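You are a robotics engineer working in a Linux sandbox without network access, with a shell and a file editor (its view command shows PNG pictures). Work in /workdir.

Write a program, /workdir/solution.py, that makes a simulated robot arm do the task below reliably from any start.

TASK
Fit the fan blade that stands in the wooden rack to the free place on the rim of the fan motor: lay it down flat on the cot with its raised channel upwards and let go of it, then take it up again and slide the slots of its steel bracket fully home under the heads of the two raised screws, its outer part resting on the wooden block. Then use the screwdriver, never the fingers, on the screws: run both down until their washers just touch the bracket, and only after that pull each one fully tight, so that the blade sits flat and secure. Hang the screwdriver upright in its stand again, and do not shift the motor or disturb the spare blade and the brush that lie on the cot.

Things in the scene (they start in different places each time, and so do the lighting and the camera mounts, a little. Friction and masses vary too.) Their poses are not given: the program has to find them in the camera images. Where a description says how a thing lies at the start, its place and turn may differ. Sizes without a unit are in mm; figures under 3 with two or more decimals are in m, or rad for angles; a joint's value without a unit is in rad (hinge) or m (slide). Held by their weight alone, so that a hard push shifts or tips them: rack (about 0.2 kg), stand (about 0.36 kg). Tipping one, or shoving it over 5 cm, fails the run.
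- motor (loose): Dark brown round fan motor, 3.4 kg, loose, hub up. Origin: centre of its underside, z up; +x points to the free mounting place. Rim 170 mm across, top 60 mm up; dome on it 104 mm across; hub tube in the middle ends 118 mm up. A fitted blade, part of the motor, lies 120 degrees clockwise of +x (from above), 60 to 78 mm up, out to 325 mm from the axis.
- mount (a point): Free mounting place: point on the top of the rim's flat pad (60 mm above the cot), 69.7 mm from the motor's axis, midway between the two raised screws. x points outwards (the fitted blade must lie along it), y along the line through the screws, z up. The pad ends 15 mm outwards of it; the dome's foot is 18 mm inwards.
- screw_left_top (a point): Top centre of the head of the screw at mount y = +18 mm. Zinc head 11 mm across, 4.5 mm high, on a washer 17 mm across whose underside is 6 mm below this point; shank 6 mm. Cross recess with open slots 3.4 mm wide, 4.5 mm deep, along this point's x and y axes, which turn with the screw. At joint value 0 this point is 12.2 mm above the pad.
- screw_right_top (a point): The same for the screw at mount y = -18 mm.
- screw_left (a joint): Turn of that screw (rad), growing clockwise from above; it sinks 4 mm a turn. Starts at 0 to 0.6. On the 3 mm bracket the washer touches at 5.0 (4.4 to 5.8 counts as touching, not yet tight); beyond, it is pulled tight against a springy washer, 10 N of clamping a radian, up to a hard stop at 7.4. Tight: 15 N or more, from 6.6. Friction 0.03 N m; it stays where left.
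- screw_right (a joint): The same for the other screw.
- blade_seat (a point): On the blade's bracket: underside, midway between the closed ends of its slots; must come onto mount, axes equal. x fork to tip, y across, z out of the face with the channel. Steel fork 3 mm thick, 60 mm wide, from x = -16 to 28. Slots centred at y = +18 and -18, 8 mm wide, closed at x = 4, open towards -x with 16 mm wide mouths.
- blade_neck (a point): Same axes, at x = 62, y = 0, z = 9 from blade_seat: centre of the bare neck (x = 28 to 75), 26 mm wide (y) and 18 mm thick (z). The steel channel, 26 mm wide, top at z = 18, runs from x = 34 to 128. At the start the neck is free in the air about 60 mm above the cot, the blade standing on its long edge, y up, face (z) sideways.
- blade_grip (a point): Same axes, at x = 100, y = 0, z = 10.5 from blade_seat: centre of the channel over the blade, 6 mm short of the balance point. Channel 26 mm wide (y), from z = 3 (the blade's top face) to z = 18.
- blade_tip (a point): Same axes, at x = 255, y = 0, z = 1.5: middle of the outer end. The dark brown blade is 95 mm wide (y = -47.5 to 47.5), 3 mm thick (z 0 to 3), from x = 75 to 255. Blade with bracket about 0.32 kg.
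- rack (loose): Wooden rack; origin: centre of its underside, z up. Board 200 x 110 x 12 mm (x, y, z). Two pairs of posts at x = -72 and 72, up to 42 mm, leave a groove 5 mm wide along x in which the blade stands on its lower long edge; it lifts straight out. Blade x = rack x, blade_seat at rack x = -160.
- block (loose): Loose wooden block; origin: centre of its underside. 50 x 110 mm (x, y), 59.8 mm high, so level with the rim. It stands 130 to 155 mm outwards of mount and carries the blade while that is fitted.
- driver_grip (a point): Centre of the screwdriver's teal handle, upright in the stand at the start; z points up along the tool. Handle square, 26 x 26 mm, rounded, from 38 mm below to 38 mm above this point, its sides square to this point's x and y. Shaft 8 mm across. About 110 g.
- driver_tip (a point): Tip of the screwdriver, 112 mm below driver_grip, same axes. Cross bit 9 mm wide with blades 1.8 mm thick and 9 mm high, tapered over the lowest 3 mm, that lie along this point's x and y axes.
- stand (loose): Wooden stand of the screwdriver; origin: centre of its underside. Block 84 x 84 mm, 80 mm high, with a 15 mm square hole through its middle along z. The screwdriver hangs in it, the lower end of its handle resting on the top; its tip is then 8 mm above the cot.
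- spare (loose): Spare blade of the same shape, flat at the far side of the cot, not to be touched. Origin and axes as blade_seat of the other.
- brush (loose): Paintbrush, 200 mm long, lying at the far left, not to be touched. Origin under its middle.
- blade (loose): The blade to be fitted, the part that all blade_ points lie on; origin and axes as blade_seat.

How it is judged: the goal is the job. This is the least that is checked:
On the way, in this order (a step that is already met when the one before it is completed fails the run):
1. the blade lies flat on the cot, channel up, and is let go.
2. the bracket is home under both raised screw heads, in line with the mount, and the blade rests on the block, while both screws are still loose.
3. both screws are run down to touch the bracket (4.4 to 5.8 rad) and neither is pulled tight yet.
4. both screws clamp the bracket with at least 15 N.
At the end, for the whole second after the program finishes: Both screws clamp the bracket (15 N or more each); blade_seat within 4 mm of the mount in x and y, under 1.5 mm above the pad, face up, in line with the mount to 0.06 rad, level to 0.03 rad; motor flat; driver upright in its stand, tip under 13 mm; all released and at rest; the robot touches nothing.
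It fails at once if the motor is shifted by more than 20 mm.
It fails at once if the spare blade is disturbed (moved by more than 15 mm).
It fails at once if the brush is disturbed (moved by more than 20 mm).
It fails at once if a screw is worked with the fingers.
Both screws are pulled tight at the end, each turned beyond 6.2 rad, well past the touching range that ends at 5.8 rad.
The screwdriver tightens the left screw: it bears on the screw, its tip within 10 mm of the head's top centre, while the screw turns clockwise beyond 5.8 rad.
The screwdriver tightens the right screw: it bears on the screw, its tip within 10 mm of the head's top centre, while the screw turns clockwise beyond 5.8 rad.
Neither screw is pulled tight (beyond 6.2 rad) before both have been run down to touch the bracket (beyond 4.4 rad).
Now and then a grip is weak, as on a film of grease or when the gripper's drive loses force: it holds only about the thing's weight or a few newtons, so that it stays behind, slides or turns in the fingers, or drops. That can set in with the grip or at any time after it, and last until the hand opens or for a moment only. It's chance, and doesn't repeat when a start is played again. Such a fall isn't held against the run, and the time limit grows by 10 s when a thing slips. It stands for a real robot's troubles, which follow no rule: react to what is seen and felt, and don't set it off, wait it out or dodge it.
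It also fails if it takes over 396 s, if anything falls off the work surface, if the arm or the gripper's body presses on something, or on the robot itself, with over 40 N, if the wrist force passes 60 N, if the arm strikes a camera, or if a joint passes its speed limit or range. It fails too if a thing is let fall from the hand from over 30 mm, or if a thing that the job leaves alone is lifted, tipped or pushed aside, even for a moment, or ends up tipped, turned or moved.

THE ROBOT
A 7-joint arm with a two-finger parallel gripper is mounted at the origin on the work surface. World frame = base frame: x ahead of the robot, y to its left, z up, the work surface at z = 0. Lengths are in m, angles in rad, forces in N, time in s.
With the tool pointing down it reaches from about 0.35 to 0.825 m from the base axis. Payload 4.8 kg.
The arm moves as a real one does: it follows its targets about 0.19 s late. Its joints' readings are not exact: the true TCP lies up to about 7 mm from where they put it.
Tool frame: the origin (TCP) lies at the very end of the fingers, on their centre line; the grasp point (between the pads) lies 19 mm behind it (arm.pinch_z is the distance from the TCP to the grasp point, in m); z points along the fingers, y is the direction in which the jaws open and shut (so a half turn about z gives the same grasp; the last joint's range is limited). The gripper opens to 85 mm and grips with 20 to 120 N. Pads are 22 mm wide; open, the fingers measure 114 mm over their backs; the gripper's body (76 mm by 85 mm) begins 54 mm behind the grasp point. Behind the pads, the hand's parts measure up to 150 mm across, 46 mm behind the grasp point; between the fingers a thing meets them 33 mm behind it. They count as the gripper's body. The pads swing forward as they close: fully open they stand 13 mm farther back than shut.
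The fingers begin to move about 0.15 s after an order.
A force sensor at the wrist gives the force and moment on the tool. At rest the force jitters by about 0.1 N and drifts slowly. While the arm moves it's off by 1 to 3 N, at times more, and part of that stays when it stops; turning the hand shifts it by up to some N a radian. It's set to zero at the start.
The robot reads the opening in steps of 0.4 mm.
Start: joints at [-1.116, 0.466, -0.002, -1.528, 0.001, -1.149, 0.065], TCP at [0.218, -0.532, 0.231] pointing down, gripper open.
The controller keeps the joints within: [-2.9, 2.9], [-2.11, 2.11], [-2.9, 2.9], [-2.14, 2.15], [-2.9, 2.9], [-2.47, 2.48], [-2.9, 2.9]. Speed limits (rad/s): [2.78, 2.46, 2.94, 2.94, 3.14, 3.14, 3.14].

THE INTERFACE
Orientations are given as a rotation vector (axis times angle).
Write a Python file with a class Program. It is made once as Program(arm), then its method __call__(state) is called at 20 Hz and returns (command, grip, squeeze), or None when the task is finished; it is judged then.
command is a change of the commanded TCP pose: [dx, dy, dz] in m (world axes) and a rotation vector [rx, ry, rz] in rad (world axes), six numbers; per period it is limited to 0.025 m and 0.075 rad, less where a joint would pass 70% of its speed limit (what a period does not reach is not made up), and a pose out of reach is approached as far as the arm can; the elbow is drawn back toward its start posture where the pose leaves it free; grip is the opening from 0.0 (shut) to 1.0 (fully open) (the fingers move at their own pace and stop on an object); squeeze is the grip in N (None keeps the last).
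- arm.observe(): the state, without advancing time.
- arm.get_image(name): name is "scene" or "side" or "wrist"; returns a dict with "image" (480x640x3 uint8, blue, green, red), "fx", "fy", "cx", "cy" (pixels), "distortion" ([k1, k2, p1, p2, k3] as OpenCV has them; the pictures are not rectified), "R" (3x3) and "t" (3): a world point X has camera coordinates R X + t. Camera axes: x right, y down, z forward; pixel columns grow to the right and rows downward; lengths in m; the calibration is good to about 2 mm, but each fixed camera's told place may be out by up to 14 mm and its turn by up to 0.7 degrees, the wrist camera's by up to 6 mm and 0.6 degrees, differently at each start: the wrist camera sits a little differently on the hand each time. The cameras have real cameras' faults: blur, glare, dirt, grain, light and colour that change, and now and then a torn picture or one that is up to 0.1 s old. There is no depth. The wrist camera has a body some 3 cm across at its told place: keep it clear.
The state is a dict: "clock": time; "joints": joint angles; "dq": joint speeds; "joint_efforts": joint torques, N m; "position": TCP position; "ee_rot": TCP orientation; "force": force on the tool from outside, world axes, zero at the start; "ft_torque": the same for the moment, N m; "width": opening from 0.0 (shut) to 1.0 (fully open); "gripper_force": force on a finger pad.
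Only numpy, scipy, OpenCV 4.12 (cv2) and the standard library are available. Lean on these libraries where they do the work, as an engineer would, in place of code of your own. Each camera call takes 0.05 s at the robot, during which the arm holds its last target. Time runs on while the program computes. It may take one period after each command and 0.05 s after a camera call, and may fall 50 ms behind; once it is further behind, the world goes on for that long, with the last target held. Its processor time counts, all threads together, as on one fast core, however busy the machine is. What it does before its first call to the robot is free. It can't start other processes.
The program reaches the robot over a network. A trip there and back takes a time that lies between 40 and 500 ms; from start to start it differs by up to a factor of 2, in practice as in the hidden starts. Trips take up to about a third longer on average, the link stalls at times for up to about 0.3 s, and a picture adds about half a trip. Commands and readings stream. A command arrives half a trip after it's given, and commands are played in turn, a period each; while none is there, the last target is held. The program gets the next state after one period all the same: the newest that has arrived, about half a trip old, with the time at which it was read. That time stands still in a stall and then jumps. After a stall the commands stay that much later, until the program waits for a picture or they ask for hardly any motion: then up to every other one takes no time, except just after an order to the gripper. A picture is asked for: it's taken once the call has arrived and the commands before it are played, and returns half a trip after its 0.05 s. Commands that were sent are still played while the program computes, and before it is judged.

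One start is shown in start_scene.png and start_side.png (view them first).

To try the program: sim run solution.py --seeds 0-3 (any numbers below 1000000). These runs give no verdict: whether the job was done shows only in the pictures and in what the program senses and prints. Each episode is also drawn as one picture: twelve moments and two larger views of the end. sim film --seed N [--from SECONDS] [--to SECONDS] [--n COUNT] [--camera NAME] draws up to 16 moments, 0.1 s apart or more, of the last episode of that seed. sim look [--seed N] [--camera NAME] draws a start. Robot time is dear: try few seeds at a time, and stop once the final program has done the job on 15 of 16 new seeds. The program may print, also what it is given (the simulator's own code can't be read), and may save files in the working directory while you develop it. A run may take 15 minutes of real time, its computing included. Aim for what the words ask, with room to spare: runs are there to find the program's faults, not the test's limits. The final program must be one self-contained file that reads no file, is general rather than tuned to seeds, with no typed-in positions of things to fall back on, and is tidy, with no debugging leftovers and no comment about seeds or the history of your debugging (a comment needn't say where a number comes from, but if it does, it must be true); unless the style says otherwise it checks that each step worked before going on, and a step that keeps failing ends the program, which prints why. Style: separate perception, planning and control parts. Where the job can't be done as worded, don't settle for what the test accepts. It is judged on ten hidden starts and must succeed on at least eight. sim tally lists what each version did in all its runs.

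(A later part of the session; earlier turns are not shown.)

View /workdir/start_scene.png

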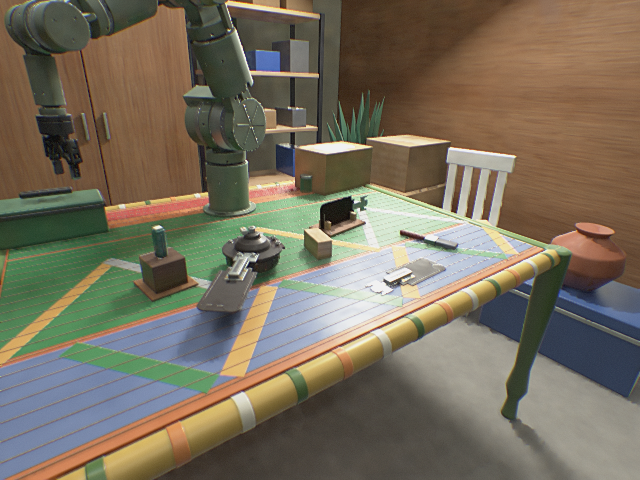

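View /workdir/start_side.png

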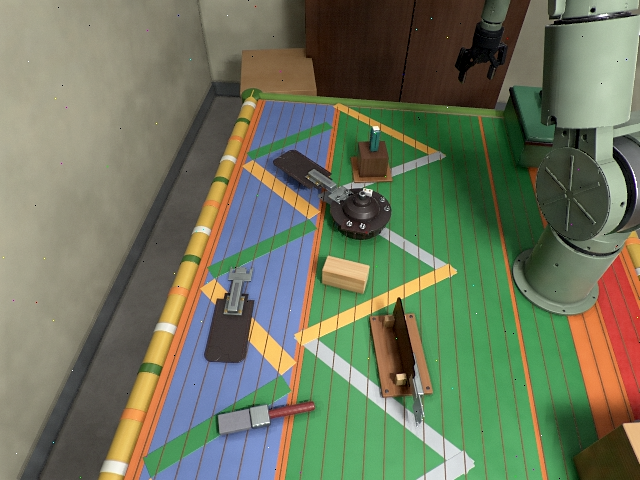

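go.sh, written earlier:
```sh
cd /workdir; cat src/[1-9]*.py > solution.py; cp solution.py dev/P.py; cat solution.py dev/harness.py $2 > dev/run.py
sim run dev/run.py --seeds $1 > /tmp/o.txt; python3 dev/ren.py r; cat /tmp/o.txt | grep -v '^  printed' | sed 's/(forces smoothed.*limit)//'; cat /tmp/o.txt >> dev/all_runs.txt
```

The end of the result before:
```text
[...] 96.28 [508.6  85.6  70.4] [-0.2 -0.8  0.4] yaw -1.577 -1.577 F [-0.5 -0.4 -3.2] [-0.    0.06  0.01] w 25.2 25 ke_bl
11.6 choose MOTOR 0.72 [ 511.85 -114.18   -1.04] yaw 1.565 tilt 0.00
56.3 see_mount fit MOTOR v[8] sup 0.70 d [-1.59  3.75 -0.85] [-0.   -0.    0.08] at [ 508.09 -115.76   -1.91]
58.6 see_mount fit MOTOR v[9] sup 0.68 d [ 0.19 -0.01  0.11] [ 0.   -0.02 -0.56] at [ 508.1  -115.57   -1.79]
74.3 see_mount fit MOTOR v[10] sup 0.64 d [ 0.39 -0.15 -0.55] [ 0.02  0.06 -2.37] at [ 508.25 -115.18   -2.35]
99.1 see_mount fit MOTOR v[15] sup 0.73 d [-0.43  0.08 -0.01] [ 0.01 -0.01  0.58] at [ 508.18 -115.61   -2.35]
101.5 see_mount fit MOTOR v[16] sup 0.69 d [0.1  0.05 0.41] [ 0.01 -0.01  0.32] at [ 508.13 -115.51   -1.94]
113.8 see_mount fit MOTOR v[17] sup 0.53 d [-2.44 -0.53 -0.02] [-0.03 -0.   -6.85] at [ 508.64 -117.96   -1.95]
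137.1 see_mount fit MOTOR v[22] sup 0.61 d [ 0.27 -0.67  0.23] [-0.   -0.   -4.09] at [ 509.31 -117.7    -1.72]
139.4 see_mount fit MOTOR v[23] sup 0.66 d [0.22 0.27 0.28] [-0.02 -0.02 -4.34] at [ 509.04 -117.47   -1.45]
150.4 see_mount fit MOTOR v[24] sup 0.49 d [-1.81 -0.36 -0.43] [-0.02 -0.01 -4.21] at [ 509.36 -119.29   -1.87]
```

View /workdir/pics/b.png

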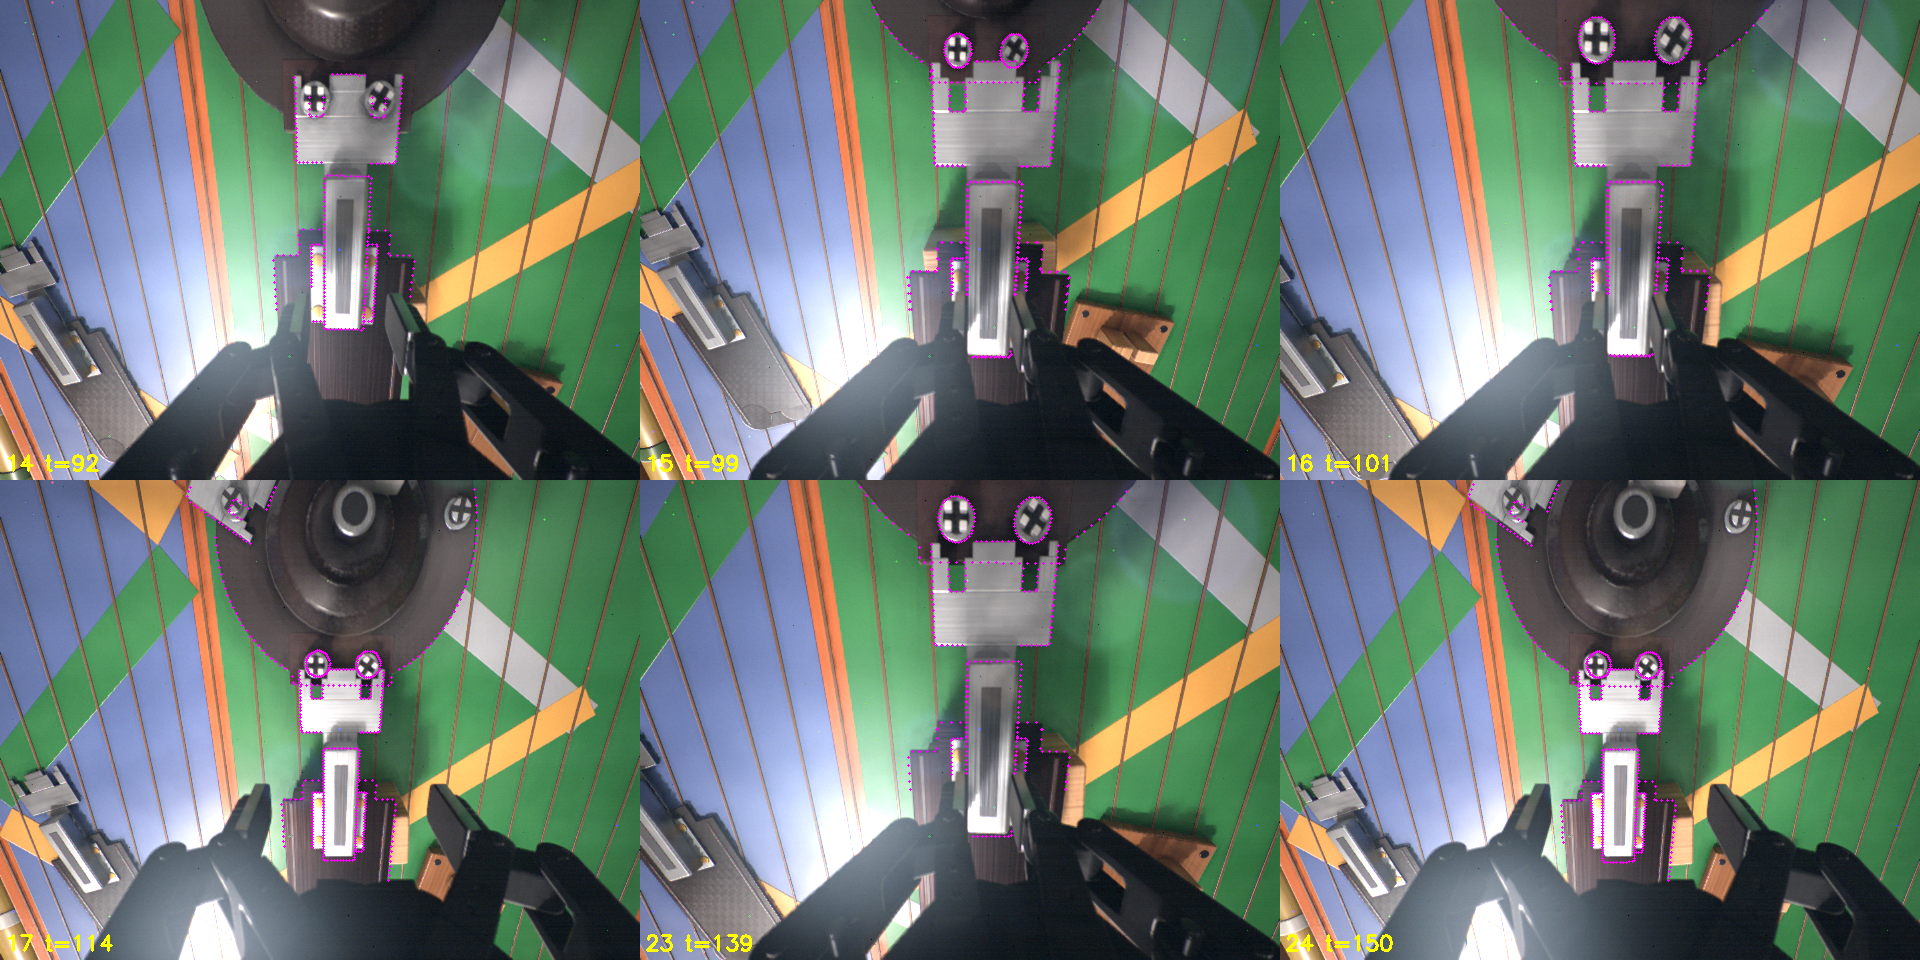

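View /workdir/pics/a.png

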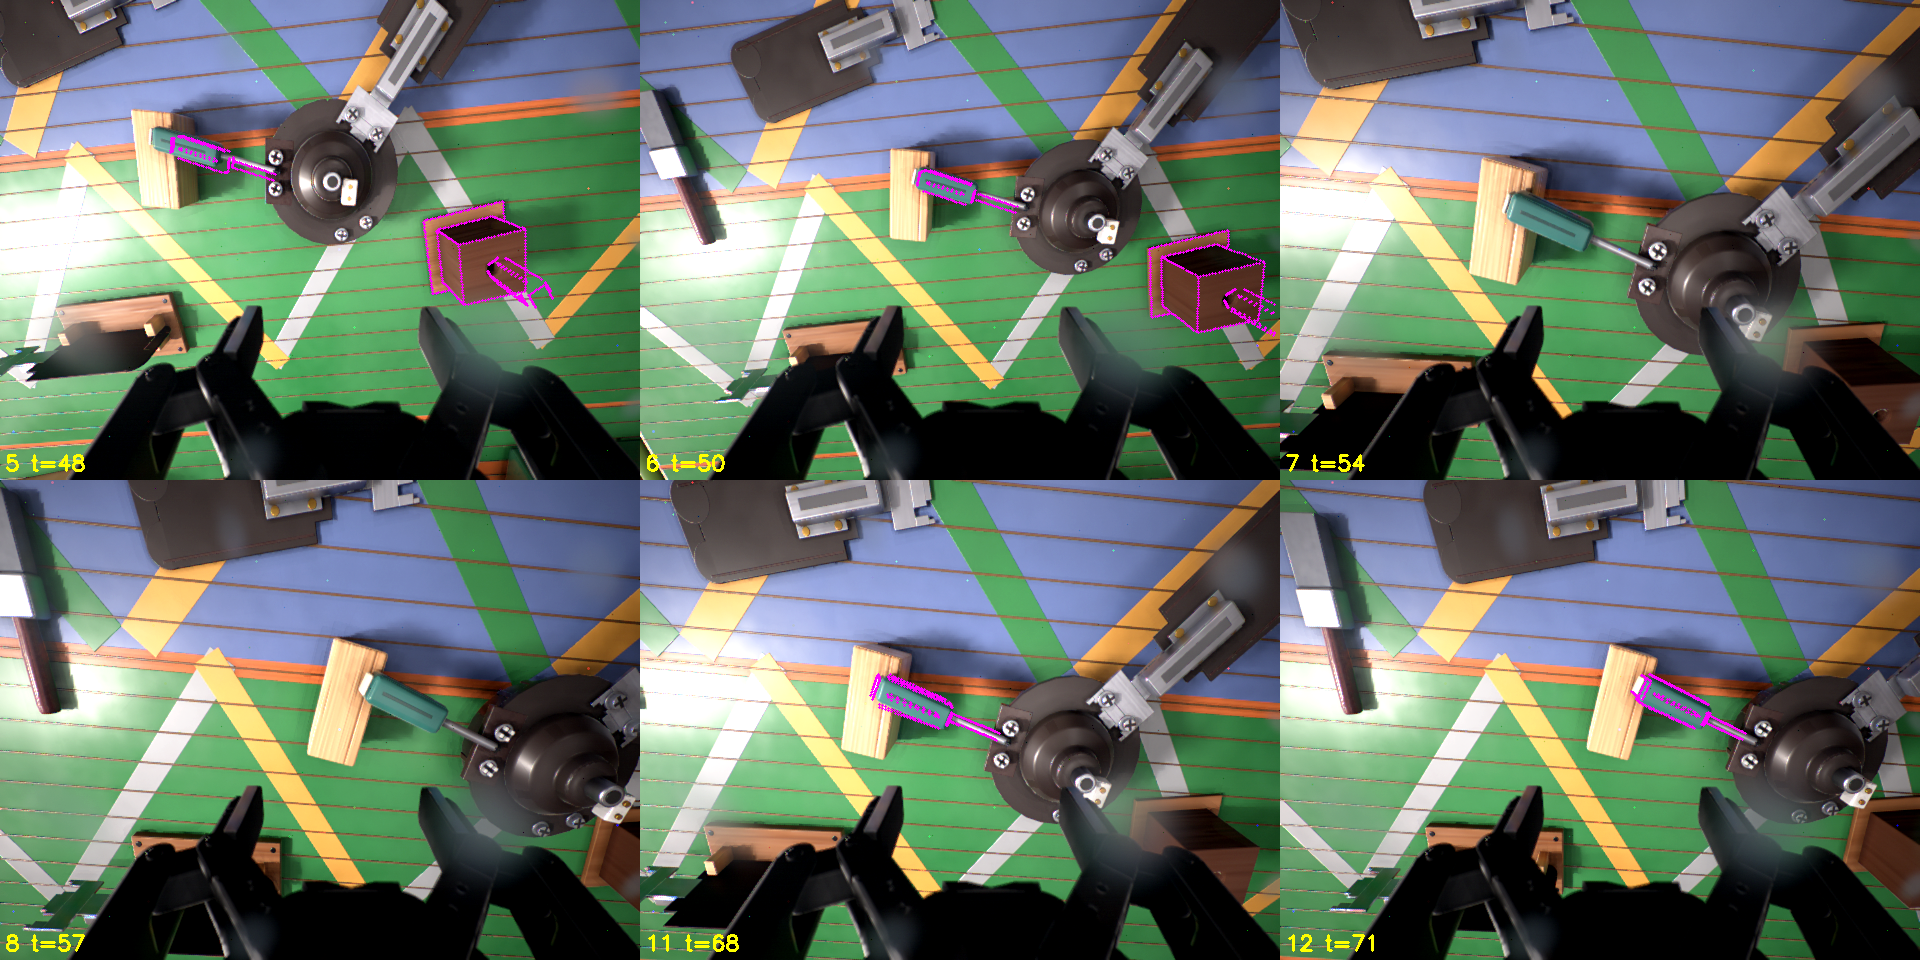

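```bash
cd /workdir && wc -l src/*.py && cat src/1_geom.py src/2_shapes.py
```

```bash
cd /workdir && cat src/4_plan.py src/5_ctrl.py
```

```bash
cd /workdir && head -c 29000 src/6_job.py
```

```bash
cd /workdir && tail -c +29001 src/6_job.py; cat dev/go.sh dev/x9.py; cat dev/harness.py
```

```bash
cd /workdir && head -c 29000 src/3_percep.py
```

```bash
cd /workdir && tail -c +29001 src/3_percep.py
```

```text
   93 src/1_geom.py
  177 src/2_shapes.py
  326 src/3_percep.py
  192 src/4_plan.py
  170 src/5_ctrl.py
  491 src/6_job.py
 1449 total
"""Fit a fan blade to its motor and screw it down.

The file has five parts: geometry, shapes of the things, perception, planning and
control. The job itself is a generator that yields one motion command per period.
Poses are 4x4 matrices; lengths are in metres unless marked as millimetres.
"""
from collections import deque, namedtuple
from itertools import chain

import cv2
import numpy as np
from scipy import fft, ndimage
from scipy.spatial.transform import Rotation

cv2.setNumThreads(1)

# ------------------------------------------------------------------ geometry

PERIOD = 0.05
MM = 1e-3
EX, EY, EZ = np.eye(3)


def pose(position=(0, 0, 0), rotvec=(0, 0, 0)):
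    T = np.eye(4)
    T[:3, :3] = cv2.Rodrigues(np.asarray(rotvec, float))[0]
    T[:3, 3] = position
    return T


def shift(x=0.0, y=0.0, z=0.0):
    return pose((x, y, z))


def turn(axis, angle):
    return pose(rotvec=np.multiply(axis, angle))


def turn_about(point, rotvec):
    return pose(point, rotvec) @ pose(np.negative(point))


def inv(T):
    return np.linalg.inv(T)


def apply(T, points):
    return np.asarray(points) @ T[:3, :3].T + T[:3, 3]


def origin(T):
    return T[:3, 3].copy()


def rotvec_of(T):
    return Rotation.from_matrix(T[:3, :3]).as_rotvec()


def yaw_of(T):
    return np.arctan2(T[1, 0], T[0, 0])


def bearing_of(T):
    return np.arctan2(T[1, 3], T[0, 3])


def wrap(angle, period=2 * np.pi):
    return (angle + period / 2) % period - period / 2


def unit(v):
    return v / np.maximum(np.linalg.norm(v, axis=-1, keepdims=True), 1e-12)


def outwards(point):
    """The level direction from the robot's base to a point."""
    return unit(np.multiply(point, (1, 1, 0)))


def levelled(T):
    """The pose with its tilt taken out."""
    return pose(origin(T), yaw_of(T) * EZ)


def tilt_of(T):
    return np.arccos(np.clip(T[2, 2], -1, 1))


def pointing_down(position, yaw):
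    """Tool pose with the fingers down and the camera side towards `yaw`."""
    return pose(position, yaw * EZ) @ turn(EX, np.pi)


# -------------------------------------------------------------------- shapes

class Shape:
    """Edges of a rigid thing as sample points, and the boxes that can hide them.

    The building methods take millimetres.
    """

    def __init__(self, spacing=4.0):
        self.spacing = spacing
        self.points = np.empty((0, 3))
        self.tangents = np.empty((0, 3))
        self.radii = np.empty(0)            # round bars: axis to outline, signed
        self.depths = np.empty((0, 3))      # plates: mid-plane to face; tangent x depth points outwards
        self.solids = np.empty((0, 2, 3))

    def _add(self, points, tangents, radius=0.0, depth=(0, 0, 0)):
        self.points = np.vstack([self.points, points * MM])
        self.tangents = np.vstack([self.tangents, np.broadcast_to(tangents, points.shape)])
        self.radii = np.r_[self.radii, np.broadcast_to(radius, len(points)) * MM]
        self.depths = np.vstack([self.depths, np.broadcast_to(depth, points.shape) * MM])
        return self

    def line(self, a, b, radius=0.0, plate=0.0):
        """An edge; `plate` is the thickness of a plate to its left (negative: right)."""
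        a, b = np.array(a, float), np.array(b, float)
        n = max(1, round(np.linalg.norm(b - a) / self.spacing))
        return self._add(a + np.outer((np.arange(n) + 0.5) / n, b - a), unit(b - a), radius, plate / 2 * EZ)

    def rod(self, a, b, radius):
        return self.line(a, b, radius).line(a, b, -radius)

    def path(self, corners, z, plate=0.0):
        for a, b in zip(corners, corners[1:]):
            self.line((*a, z), (*b, z), plate=plate)
        return self

    def rectangle(self, x0, x1, y0, y1, z, plate=0.0):
        return self.path([(x0, y0), (x1, y0), (x1, y1), (x0, y1), (x0, y0)], z, plate)

    def arc(self, centre, radius, start=0.0, end=2 * np.pi, plate=0.0):
        n = max(4, round((end - start) * radius / self.spacing))
        a = start + (end - start) * (np.arange(n) + 0.5) / n
        return self._add(centre + radius * np.c_[np.cos(a), np.sin(a), 0 * a],
                         np.c_[-np.sin(a), np.cos(a), 0 * a], depth=plate / 2 * EZ)

    def solid(self, x0, x1, y0, y1, z0, z1):
        box = np.sort([[x0, y0, z0], [x1, y1, z1]], axis=0) * MM
        self.solids = np.concatenate([self.solids, [box]])
        return self

    def box(self, x0, x1, y0, y1, z0, z1):
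        for x in (x0, x1):
            for y in (y0, y1):
                self.line((x, y, z0), (x, y, z1))
        self.rectangle(x0, x1, y0, y1, z0).rectangle(x0, x1, y0, y1, z1)
        return self.solid(x0, x1, y0, y1, z0, z1)

    def attach(self, other, T, solid=True):
        """Add another shape; its boxes can follow only through quarter turns."""
        self._add(apply(T, other.points) / MM, other.tangents @ T[:3, :3].T, other.radii / MM,
                  other.depths @ T[:3, :3].T / MM)
        if solid:
            self.solids = np.concatenate([self.solids, np.sort(apply(T, other.solids), axis=1)])
        return self

    def lowest(self, T):
        return apply(T, self.points)[:, 2].min()

    def contains(self, points):
        """Whether any of the points lies in one of the boxes."""
        return ((points[:, None] > self.solids[:, 0]) & (points[:, None] < self.solids[:, 1])).all(2).any()

    def seen_from(self, eye):
        """The sample points, those of bars and plates moved out to their outline."""
        rays = eye - self.points
        sides = np.sign((rays * self.depths).sum(1) * (rays * np.cross(self.tangents, self.depths)).sum(1))
        return self.points + self.radii[:, None] * unit(np.cross(self.tangents, rays)) - sides[:, None] * self.depths


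def blade_shape():
    s = Shape(5.0).path([(255, -27.5), (255, 27.5)], 1.5, 3)
    s.arc((235, 27.5, 1.5), 20, 0, np.pi / 2, 3).arc((235, -27.5, 1.5), 20, -np.pi / 2, 0, 3)
    for k in (1, -1):
        s.path([(68, 14 * k), (68, 30 * k), (85, 30 * k), (85, 47.5 * k), (235, 47.5 * k)], 1.5, -3 * k)
    s.spacing = 2.5
    for k in (1, -1):
        s.path([(-16, 30 * k), (28, 30 * k), (28, 14 * k)], 1.5, -3 * k)
        s.path([(-7, 22 * k), (4, 22 * k), (4, 14 * k), (-7, 14 * k)], 1.5, 3 * k)
        s.path([(76, 15 * k), (76, 22 * k), (131, 22 * k), (131, 15 * k)], 4)
    s.path([(-16, 10), (-16, -10)], 1.5, 3)
    s.rectangle(34, 128, -13, 13, 18)
    return s.solid(34, 128, -13, 13, 0, 18).solid(85, 240, -47.5, 47.5, 0, 3)


def motor_shape():
    s = Shape().arc((0, 0, 60), 85, 0.5, 3.75).arc((0, 0, 60), 85, -1.65, -0.5)
    s.path([(77, -37), (85, -37), (85, 37), (77, 37)], 60)
    s.spacing = 1.5
    for y in (-18, 18):
        s.arc((69.7, y, 66.8), 8.5, plate=1.5)
    s.attach(BLADE, FITTED_ON_MOTOR, solid=False)
    return s.solid(-32, 32, -32, 32, 60, 90).solid(-35, 12, -12, 25, 90, 118)


def driver_shape():
    """A box with rounded edges, a dark stripe down each side, a pale cap, and the shaft."""
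    s = Shape(1.5).rectangle(-8.8, 8.8, -8.8, 8.8, 39.4, 2.2)
    for k in range(4):
        side = turn(EZ, k * np.pi / 2)
        for y, z in ((-1.3, -24.5), (1.3, 26.5)):
            s.attach(Shape(6.0).line((13.2, y, -24.5), (13.2, y, 26.5)), side)
            s.attach(Shape(0.2).line((13.2, -0.5, z), (13.2, 0.5, z)), side)
    s.spacing = 0.7
    corners = [(7, 7), (7, -7), (-7, -7), (-7, 7)]
    for x, y in corners:
        for z in (-32, 32):
            s.rod((x, y, z), (y, -x, z), 6)
    s.spacing = 3.0
    for x, y in corners:
        s.rod((x, y, -32), (x, y, 32), 6)
    s.rod((0, 0, -42), (0, 0, -102), 4)
    s.solid(-13, 13, -7, 7, -32, 32).solid(-7, 7, -13, 13, -32, 32)
    return s.solid(-10.5, 10.5, -10.5, 10.5, -35.5, 35.5).solid(-9, 9, -9, 9, -37, 41)


def fingers_shape():
    """Outline of the two pads when the hand is fully open, in the tool frame."""
    s = Shape(1.0)
    for k in (1, -1):
        inner, outer, tip = 43.1 * k, 50.3 * k, -13.4
        s.line((11, inner + k, tip), (11, outer - k, tip))
        s.line((9, inner, tip), (-9, inner, tip))
        s.line((-11, inner, tip - 3), (-11, inner, tip - 30))
        s.line((11, outer, tip - 2), (11, outer, tip - 10))
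    return s


def hand_solids(opening):
    """Boxes round the gripper's parts in the tool frame, for an opening of 0 to 1."""
    gap, tip = 42.5 * opening, -fingertip_setback(opening) / MM
    s = Shape().solid(-38, 38, -45, 45, -170, -100)
    for k in (1, -1):
        s.solid(-12.5, 12.5, (gap - 1) * k, (gap + 9) * k, tip - 40, tip + 1)
        s.solid(-9, 9, gap * k, (gap + 16) * k, tip - 40, tip - 2)
        s.solid(-21, 21, gap * k, (gap + 35) * k, tip - 65, tip - 38)
        s.solid(-21, 21, min(gap, 14) * k, 72 * k, -130, tip - 58)
    return s.solids


def fingertip_setback(opening):
    """How far behind the TCP the fingers end: the pads swing on 57 mm links."""
    return (56.8 - np.sqrt(57.15 ** 2 - (42.5 * opening - 5.6) ** 2)) * MM


MOUNT_ON_MOTOR = shift(0.0697, 0, 0.060)
FITTED_ON_MOTOR = turn(EZ, -2 * np.pi / 3) @ MOUNT_ON_MOTOR
BLADE_IN_RACK = shift(-0.160, 0.0015, 0.0595) @ turn(EX, np.pi / 2)
FULL_OPENING = 0.085
DRIVER_IN_STAND = shift(z=0.118)
TIP_ON_DRIVER = shift(z=-0.112)

BLADE = blade_shape()
CHANNEL_END = Shape(2.0).path([(90, 22), (131, 22), (131, -22), (90, -22)], 4)
MOTOR = motor_shape()
MOTOR_BODY = Shape().solid(-80, 80, -50, 50, 0, 60).solid(-50, 50, -80, 80, 0, 60).solid(-40, 40, -40, 40, 60, 118)
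RACK = Shape().rectangle(-100, 100, -55, 55, 6, 12).solid(-100, 100, -55, 55, 0, 12)
LOADED_RACK = Shape().attach(RACK, np.eye(4)).attach(BLADE, BLADE_IN_RACK)
BLOCK = Shape().box(-25, 25, -55, 55, 0, 59.8)
STAND = Shape().box(-42, 42, -42, 42, 8, 80).rectangle(-60, 60, -60, 60, 8)
DRIVER = driver_shape()
HUNG_DRIVER = driver_shape().solid(-42, 42, -42, 42, -118, -38)
DRIVER_OUTLINE = (Shape(2.0).rod((0, 0, -34), (0, 0, 34), 13).rod((0, 0, -42), (0, 0, -108), 4)
                  .line((7, -10, -38), (7, 10, -38)).line((0, -9, 40.5), (0, 9, 40.5)))    # lying, x up, from afar
FINGERS = fingers_shape()
```

```text
# ------------------------------------------------------------------ planning

JOINT_AXES = np.array([EZ, EY, EZ, -EY, EZ, -EY, EZ])
JOINT_OFFSETS = np.array([[0, 0, 0], [0, 0, 0.347], [0, 0.1096, 0], [0, 0, 0.4634],
                          [0, -0.0832, 0], [0, 0, 0.4011], [0, -0.0638, 0]])
JOINT_LIMITS = np.array([2.9, 2.11, 2.9, 2.14, 2.9, 2.47, 2.9])
TOOL_ON_WRIST = pose((0, 0, 0.3656), np.pi * EZ)

# Tool poses in the blade's frame, both at its balance point with the camera towards the fork.
EDGE_GRASP = shift(0.106, 0.0275, 0.0015) @ turn(EX, np.pi / 2) @ turn(EZ, np.pi)
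CHANNEL_GRASP = pointing_down((0.104, 0, 0.007), np.pi)
# Tool poses in the screwdriver's frame; it can be hung up with the first two.
DRIVER_GRASP = pointing_down((0, 0, -0.005), 0)
SLANT_GRASP = shift(-0.002, 0, 0.004) @ turn(EY, 0.8) @ turn(EX, np.pi)
CROSS_GRASP = shift(-0.005, 0, -0.01) @ turn(EY, np.pi / 2) @ turn(EX, np.pi)
BLADE_HALF_WIDTH = 0.0475
RELEASE_LEAN = np.radians(27)   # lowest lean of the held blade at which the knuckles clear the cot


def kinematics(joints):
    """Tool pose and its Jacobian."""
    T, frames = np.eye(4), []
    for offset, axis, angle in zip(JOINT_OFFSETS, JOINT_AXES, joints):
        T = T @ pose(offset, axis * angle)
        frames.append((T[:3, :3] @ axis, origin(T)))
    axes, places = np.swapaxes(frames, 0, 1)
    T = T @ TOOL_ON_WRIST
    return T, np.hstack([np.cross(axes, origin(T) - places), axes]).T


def joints_for(goal):
    """Elbow-up joint angles that reach a tool pose, or None."""
    bearing = bearing_of(goal)
    joints = np.array([bearing, 0.6, 0, -1.5, 0, -1.05, wrap(bearing - yaw_of(goal))])
    free = [0, 1, 3, 4, 5, 6]
    for _ in range(25):
        T, J = kinematics(joints)
        error = np.r_[origin(goal) - origin(T), rotvec_of(goal @ inv(T))]
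        if np.linalg.norm(error) < 1e-4:
            return joints
        step = np.linalg.lstsq(J[:, free], error, rcond=1e-3)[0]
        joints[free] += step * min(1.0, 0.4 / np.abs(step).max())
    return None


def reachable(*tools, elbow_margin=0.08):
    """Whether the poses keep the joints off their limits and the wrist bent."""
    limits = JOINT_LIMITS - [0.08, 0.08, 0.08, elbow_margin, 0.08, 0.08, 0.15]
    return all(q is not None and (np.abs(q) < limits).all() and q[5] < -0.3 for q in map(joints_for, tools))


def footprint(T, x0, x1, y0, y1):
    return apply(T, [(x0, y0, 0), (x1, y0, 0), (x1, y1, 0), (x0, y1, 0)])[:, :2]


def gap_between(a, b):
    """Separation of two rectangles along their best dividing side; negative if they overlap."""
    axes = unit(np.vstack([a[1:3] - a[:2], b[1:3] - b[:2]])).T
    return np.maximum((a @ axes).min(0) - (b @ axes).max(0), (b @ axes).min(0) - (a @ axes).max(0)).max()


def leaning(flat, lean):
    """The blade raised from the pose `flat` by an angle, about its right-hand long edge."""
    return flat @ shift(y=-BLADE_HALF_WIDTH) @ turn(EX, lean) @ shift(y=BLADE_HALF_WIDTH)


def plan_laying_place(scene):
    """A flat blade pose between the rack and the robot, with room for the leaning hand."""
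    taken = [footprint(scene.rack, -0.1, 0.1, -0.055, 0.055), footprint(scene.block, -0.03, 0.03, -0.06, 0.06),
             footprint(scene.motor, -0.09, 0.09, -0.09, 0.09), footprint(scene.stand, -0.06, 0.06, -0.06, 0.06),
             footprint(np.eye(4), -1, 0.07, -1, 1)]     # the cluttered strip in which the robot stands
    options = [(x, y, a) for x in np.arange(-0.24, 0.05, 0.02) for y in np.arange(-0.24, -0.13, 0.02)
               for a in np.arange(-0.6, 0.61, 0.15)]
    for x, y, a in sorted(options, key=lambda o: np.linalg.norm(np.multiply(o, (1, 1, 0.3)))):
        centre = apply(scene.rack, (x, y, 0)) * [1, 1, 0]
        flat = pose(centre, (yaw_of(scene.rack) + a) * EZ) @ shift(-0.16)
        needed = [footprint(flat, -0.02, 0.26, -0.05, 0.05), footprint(flat, 0.07, 0.14, 0, 0.11)]
        if min(gap_between(a, b) for a in needed for b in taken) < 0.02:
            continue
        if reachable(leaning(flat, RELEASE_LEAN) @ EDGE_GRASP, flat @ shift(0.02, -0.02) @ CHANNEL_GRASP):
            return flat
    return None


def lowering_path(flat, gap):
    """Tool poses that let the blade's raised edge down on the lower of the parted fingers."""
    for u in progress(1.4, 0.6):
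        lean, slope, overlap = (1 - u) * np.array([RELEASE_LEAN, RELEASE_LEAN, 0.02]) + u * np.array([0.11, 0.62, 0.006])
        finger = leaning(flat, lean) @ shift(y=BLADE_HALF_WIDTH) @ turn(EX, slope - lean)
        yield finger @ shift(y=-EDGE_GRASP[1, 3] - overlap, z=gap / 2) @ EDGE_GRASP


def squared_to(T, yaw):
    """The upright pose T, turned by quarter turns to come nearest to a yaw."""
    return T @ turn(EZ, yaw + wrap(yaw_of(T) - yaw, np.pi / 2) - yaw_of(T))


def plan_hanging(stand, hold):
    """A reachable tool pose at which the held screwdriver hangs upright in the stand."""
    place = origin(stand @ DRIVER_IN_STAND)
    tools = (pose(place, (bearing_of(stand) + a) * EZ) @ hold for a in (0, -0.8, -1.4, -2.0))
    return next((T for T in tools if reachable(T, shift(z=0.16) @ T)), None)


def plan_pickup(driver, scene):
    """A hold on the lying screwdriver for which the hand has room, slanting if it can be."""
    taken = [(scene.motor, MOTOR_BODY), (scene.stand, STAND), (scene.block, BLOCK), (scene.rack, RACK),
             (scene.mount, BLADE), (scene.motor @ FITTED_ON_MOTOR, BLADE)]
    lattice = np.indices((4, 4, 20)).reshape(3, -1).T / (3, 3, 19)
    hand = np.vstack([low + (high - low) * lattice for low, high in hand_solids(0.45)])
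    for hold in (SLANT_GRASP, CROSS_GRASP, CROSS_GRASP @ turn(EZ, np.pi)):
        tool = driver @ hold
        clear = not any(shape.contains(apply(inv(T) @ tool, hand)) for T, shape in taken)
        if clear and reachable(tool, shift(z=0.15) @ tool, elbow_margin=0):
            return hold
    return None


def plan_regrasp_place(scene, hold):
    """A lying pose on free cot where the screwdriver can be let go of and taken at a slant."""
    flat = plan_laying_place(scene)
    places = (flat @ pose((x, 0, 0.013), a * EZ) @ shift(-0.035) @ turn(EY, -np.pi / 2)
              for x in (0.14, 0.08) for a in (0, 0.5, -0.5, 1.0, 2.2, 2.7) if flat is not None)
    return next((T for T in places if reachable(T @ hold) and plan_pickup(T, scene) is SLANT_GRASP), None)


class Screw:
    """One of the two screws, and how far it is believed to be turned."""

    TOUCHING, TIGHT = 5.03, 6.6
    SINKING = 0.004 / (2 * np.pi)
    RECESS = 0.0045
    STIFFNESS = 0.15            # N m for each radian beyond touching
    PLAY = 0.26                 # the bit turns this far in the cross before it drives

    def __init__(self, name, side):
        self.name, self.side, self.turned = name, side, 0.3

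    def top(self, mount):
        return mount @ pose((0, self.side, 0.0122 - self.SINKING * self.turned), -self.turned * EZ)


def plan_stroke(top):
    """The bit's pose on the screw that leaves the last joint most room to turn clockwise."""
    return squared_to(top, bearing_of(top) + 2.5 - np.pi / 4)


def room_to_turn(tip):
    return wrap(yaw_of(tip) - bearing_of(tip)) + 2.48


# The elbow swings out in proportion to the hand's rate of turn. Were that rate to fall or level
# off, the big joints would reverse or stick and jolt the bit, so a stroke only ever speeds up.

def running_rates(angle, room):
    """Rate of turn in each period of the next stroke towards an angle; room is kept for lifting off."""
    rates = 0.2 + 0.04 * np.arange(0, 15, PERIOD)
    swept = np.cumsum(rates) * PERIOD
    share = angle / np.ceil(angle / 2.9)
    return rates[(swept < share + Screw.PLAY) & (swept + 0.85 * rates < room)]


def tightening_rates(slack, room):
    """Slow while the pressure builds up, then one quick pull; room is kept for lifting off."""
    t = np.arange(0, 15, PERIOD)
    rates = np.minimum((0.12 if slack > 0.6 else 0.03) + 0.015 * t + 3 * np.maximum(t - 4.5, 0), 1.48)
    return rates[np.cumsum(rates) * PERIOD + 0.5 * rates < room + 0.2]


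def tool_path(start, goal, speed, spin):
    """Smooth poses, one per period; the hand turns the way its last joint allows."""
    def heading(T):
        neutral = bearing_of(T) + 0.07
        return neutral + wrap(yaw_of(T) - neutral)

    travel, swing = origin(goal) - origin(start), heading(goal) - heading(start)
    tilt = rotvec_of(turn(EZ, -swing) @ goal @ inv(start))
    distance, angle = np.linalg.norm(travel), np.hypot(swing, 1.6 * np.linalg.norm(tilt))
    cruise = max(distance / speed, angle / spin)
    ramp = min(0.9, 0.3 + 10 * distance + 2 * angle)
    for u in progress(cruise, ramp):
        T = turn(EZ, u * swing) @ pose(rotvec=u * tilt) @ start
        T[:3, 3] = origin(start) + u * travel
        yield T


def progress(cruise, ramp):
    """From 0 to 1 in `cruise` + `ramp` seconds, with rounded start and stop."""
    rate = np.convolve(np.ones(int(cruise / PERIOD) + 1), np.hanning(int(ramp / PERIOD) + 2)[1:-1])
    return np.cumsum(rate) / rate.sum()


# ------------------------------------------------------------------- control

class Setback(Exception):
    """A step did not work; it may be tried again."""


class GiveUp(Exception):
    """A step keeps failing."""


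class Robot:
    """Motion primitives; each is a generator of one command per period."""

    FORCE_LIMIT = 28.0
    GENTLE = 20.0
    CLOSING_SPEED = 0.11
    SENSOR_TO_BIT = 0.24

    def __init__(self, state):
        self.states = deque([state], maxlen=12)
        self.target = self.tool
        self.grip, self.squeeze = 1.0, self.GENTLE
        self.squeezes = deque([self.squeeze], maxlen=20)    # as commanded in the last second
        self.least_width = None     # while a thing is held: closing further means it is gone
        self.firm = False           # whether the grip on it is still to be trusted
        self.lag = 0.8              # from giving a command to seeing its effect
        self.tare()

    @property
    def tool(self):
        return pose(self.states[-1]["position"], self.states[-1]["ee_rot"])

    @property
    def opening(self):
        return min(1.0, self.states[-1]["width"])

    @property
    def holding(self):
        return self.least_width is not None

    def mean(self, name, count=6):
        return np.mean([state[name] for state in list(self.states)[-count:]], axis=0)

    def tare(self):
        """Note the wrist's readings while nothing is touched."""
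        self.free_force, self.free_moment = self.mean("force", 8), self.mean("ft_torque", 8)

    def load(self, count=3):
        return self.mean("force", count) - self.free_force

    def moment(self):
        return self.mean("ft_torque", 3) - self.free_moment

    def step(self, goal):
        command = np.r_[origin(goal) - origin(self.target), rotvec_of(goal @ inv(self.target))]
        self.target = goal
        # A sudden harder squeeze would swing the pads forward and press the thing into its support.
        self.squeezes.append(min(self.squeeze, 1.06 * self.squeezes[-1]))
        yield command, self.grip, self.squeezes[-1]
        if self.holding and self.opening * FULL_OPENING < self.least_width:
            self.least_width = None
            raise Setback("it slipped out of the fingers")

    def wait(self, seconds):
        for _ in range(round(seconds / PERIOD)):
            yield from self.step(self.target)

    def settle(self):
        """Wait until the commands have taken effect and the arm has stopped swaying."""
        yield from self.wait(self.lag + 0.1)
        for _ in range(20):
            recent = list(self.states)[-6:]
            fresh = recent[-1]["clock"] - recent[0]["clock"] > 0.15
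            if fresh and np.ptp([state["position"] for state in recent], axis=0).max() < 0.4 * MM:
                if np.linalg.norm(origin(self.target) - origin(self.tool)) > 0.008:
                    self.target = self.tool     # the controller has cut some commands short
                return
            yield from self.wait(PERIOD)

    def move(self, goal, speed=0.25, spin=1.1, settle=True):
        for T in tool_path(self.target, goal, speed, spin):
            yield from self.step(T)
            force = self.mean("force", 2)
            if np.linalg.norm(force) > self.FORCE_LIMIT and force @ (origin(goal) - origin(self.tool)) < 0:
                yield from self.fall_back(pose(0.004 * unit(force)) @ self.tool)
                raise Setback("the hand ran into something")
        if settle:
            yield from self.settle()

    def fall_back(self, goal):
        """Withdraw at once the commands that ran ahead of a contact."""
        steps = 1 + int(max(np.linalg.norm(origin(goal) - origin(self.target)) / 0.015,
                            np.linalg.norm(rotvec_of(goal @ inv(self.target))) / 0.05))
        for left in range(steps, 0, -1):
            rest = inv(self.target) @ goal
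            yield from self.step(self.target @ pose(origin(rest) / left, rotvec_of(rest) / left))

    def measure_lag(self, goal):
        """Move to `goal`, summing up how far the readings trail the commands."""
        travel, trail = origin(goal) - origin(self.target), 0.0
        for command in self.move(goal):
            yield command
            trail += (origin(self.target) - origin(self.tool)) @ travel / (travel @ travel)
        self.lag = float(np.clip(trail * PERIOD + 0.1, 0.3, 1.1))

    def rise_to(self, height, speed=0.2):
        if height > self.target[2, 3]:
            yield from self.move(shift(z=height - self.target[2, 3]) @ self.target, speed, settle=False)

    def touch(self, direction, distance, force=3.0, speed=0.001):
        """Creep on until something resists; returns the pose there, or None."""
        start = self.target
        for k in range(1, round((distance / speed + self.lag) / PERIOD)):
            yield from self.step(pose(direction * min(distance, k * PERIOD * speed)) @ start)
            if -self.load(2) @ direction > force:
                contact = pose(direction * ((origin(self.tool) - origin(start)) @ direction)) @ start
                yield from self.fall_back(contact)
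                return contact
        return None

    def swivel(self, point, spin, rock, velocity):
        """One period of turning clockwise about a moving point while leaning away from the base."""
        rotation = rock * np.cross(EZ, outwards(point)) - spin * EZ
        yield from self.step(pose(PERIOD * velocity) @ turn_about(point, PERIOD * rotation) @ self.target)

    def pressing_direction(self):
        """Where to move the target so that the bending arm presses straight down."""
        away = outwards(origin(self.target))
        return 0.3 * np.cross(EZ, away) - 1.1 * away - EZ

    def yielding(self, press):
        """The velocity that keeps a downward force on the bit and gives way sideways."""
        sideways = np.cross(EZ, self.moment()) / self.SENSOR_TO_BIT     # truer than the force reading
        velocity = unit(sideways) * np.clip(0.18 * (np.linalg.norm(sideways) - 0.4), 0, 1.0)
        force = self.load()[2]
        down = self.pressing_direction() if force > 2 and press > 5 else -EZ
        return (velocity + np.clip(0.06 * (press - force), -1.5, 1.0) * down) * MM

    def open(self, width, wait=True):
        self.grip, self.squeeze, self.least_width = width / FULL_OPENING, self.GENTLE, None
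        if wait:
            yield from self.wait(self.lag + 0.4)

    def pick(self, width, squeeze, weight=None, away=0.008 * EZ):
        """Close gently on a thing and take it off its support at once, before the arm can bear down on it.

        Then squeeze, and let go again unless its thickness, the grip and its weight are as expected.
        """
        self.tare()
        self.grip = 0.0
        yield from self.wait(0.25 + (self.opening * FULL_OPENING - width) / self.CLOSING_SPEED)
        try:
            yield from self.move(pose(away) @ self.target, 0.03, settle=False)
            self.squeeze = squeeze
            yield from self.settle()
            found = self.opening * FULL_OPENING
            if not max(0.0005, width - 0.004) < found < width + 0.002:
                raise Setback(f"the fingers closed to {found / MM:.0f} mm, not {width / MM:.0f} mm")
            self.check_grip(moved=weight is not None and -self.load(6)[2] < 0.55 * weight)
        except Setback:
            yield from self.open(0.045)
            raise
        self.least_width, self.firm = max(0.0005, width - 0.012), True

    def check_grip(self, moved=False):
        """Give up trust in the grip if it has lost force or the thing has moved in it."""
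        if moved or self.mean("gripper_force", 4) < 0.5 * min(self.squeezes):
            self.firm = False
            raise Setback("it slides in the fingers" if moved else "the grip is weak")
```

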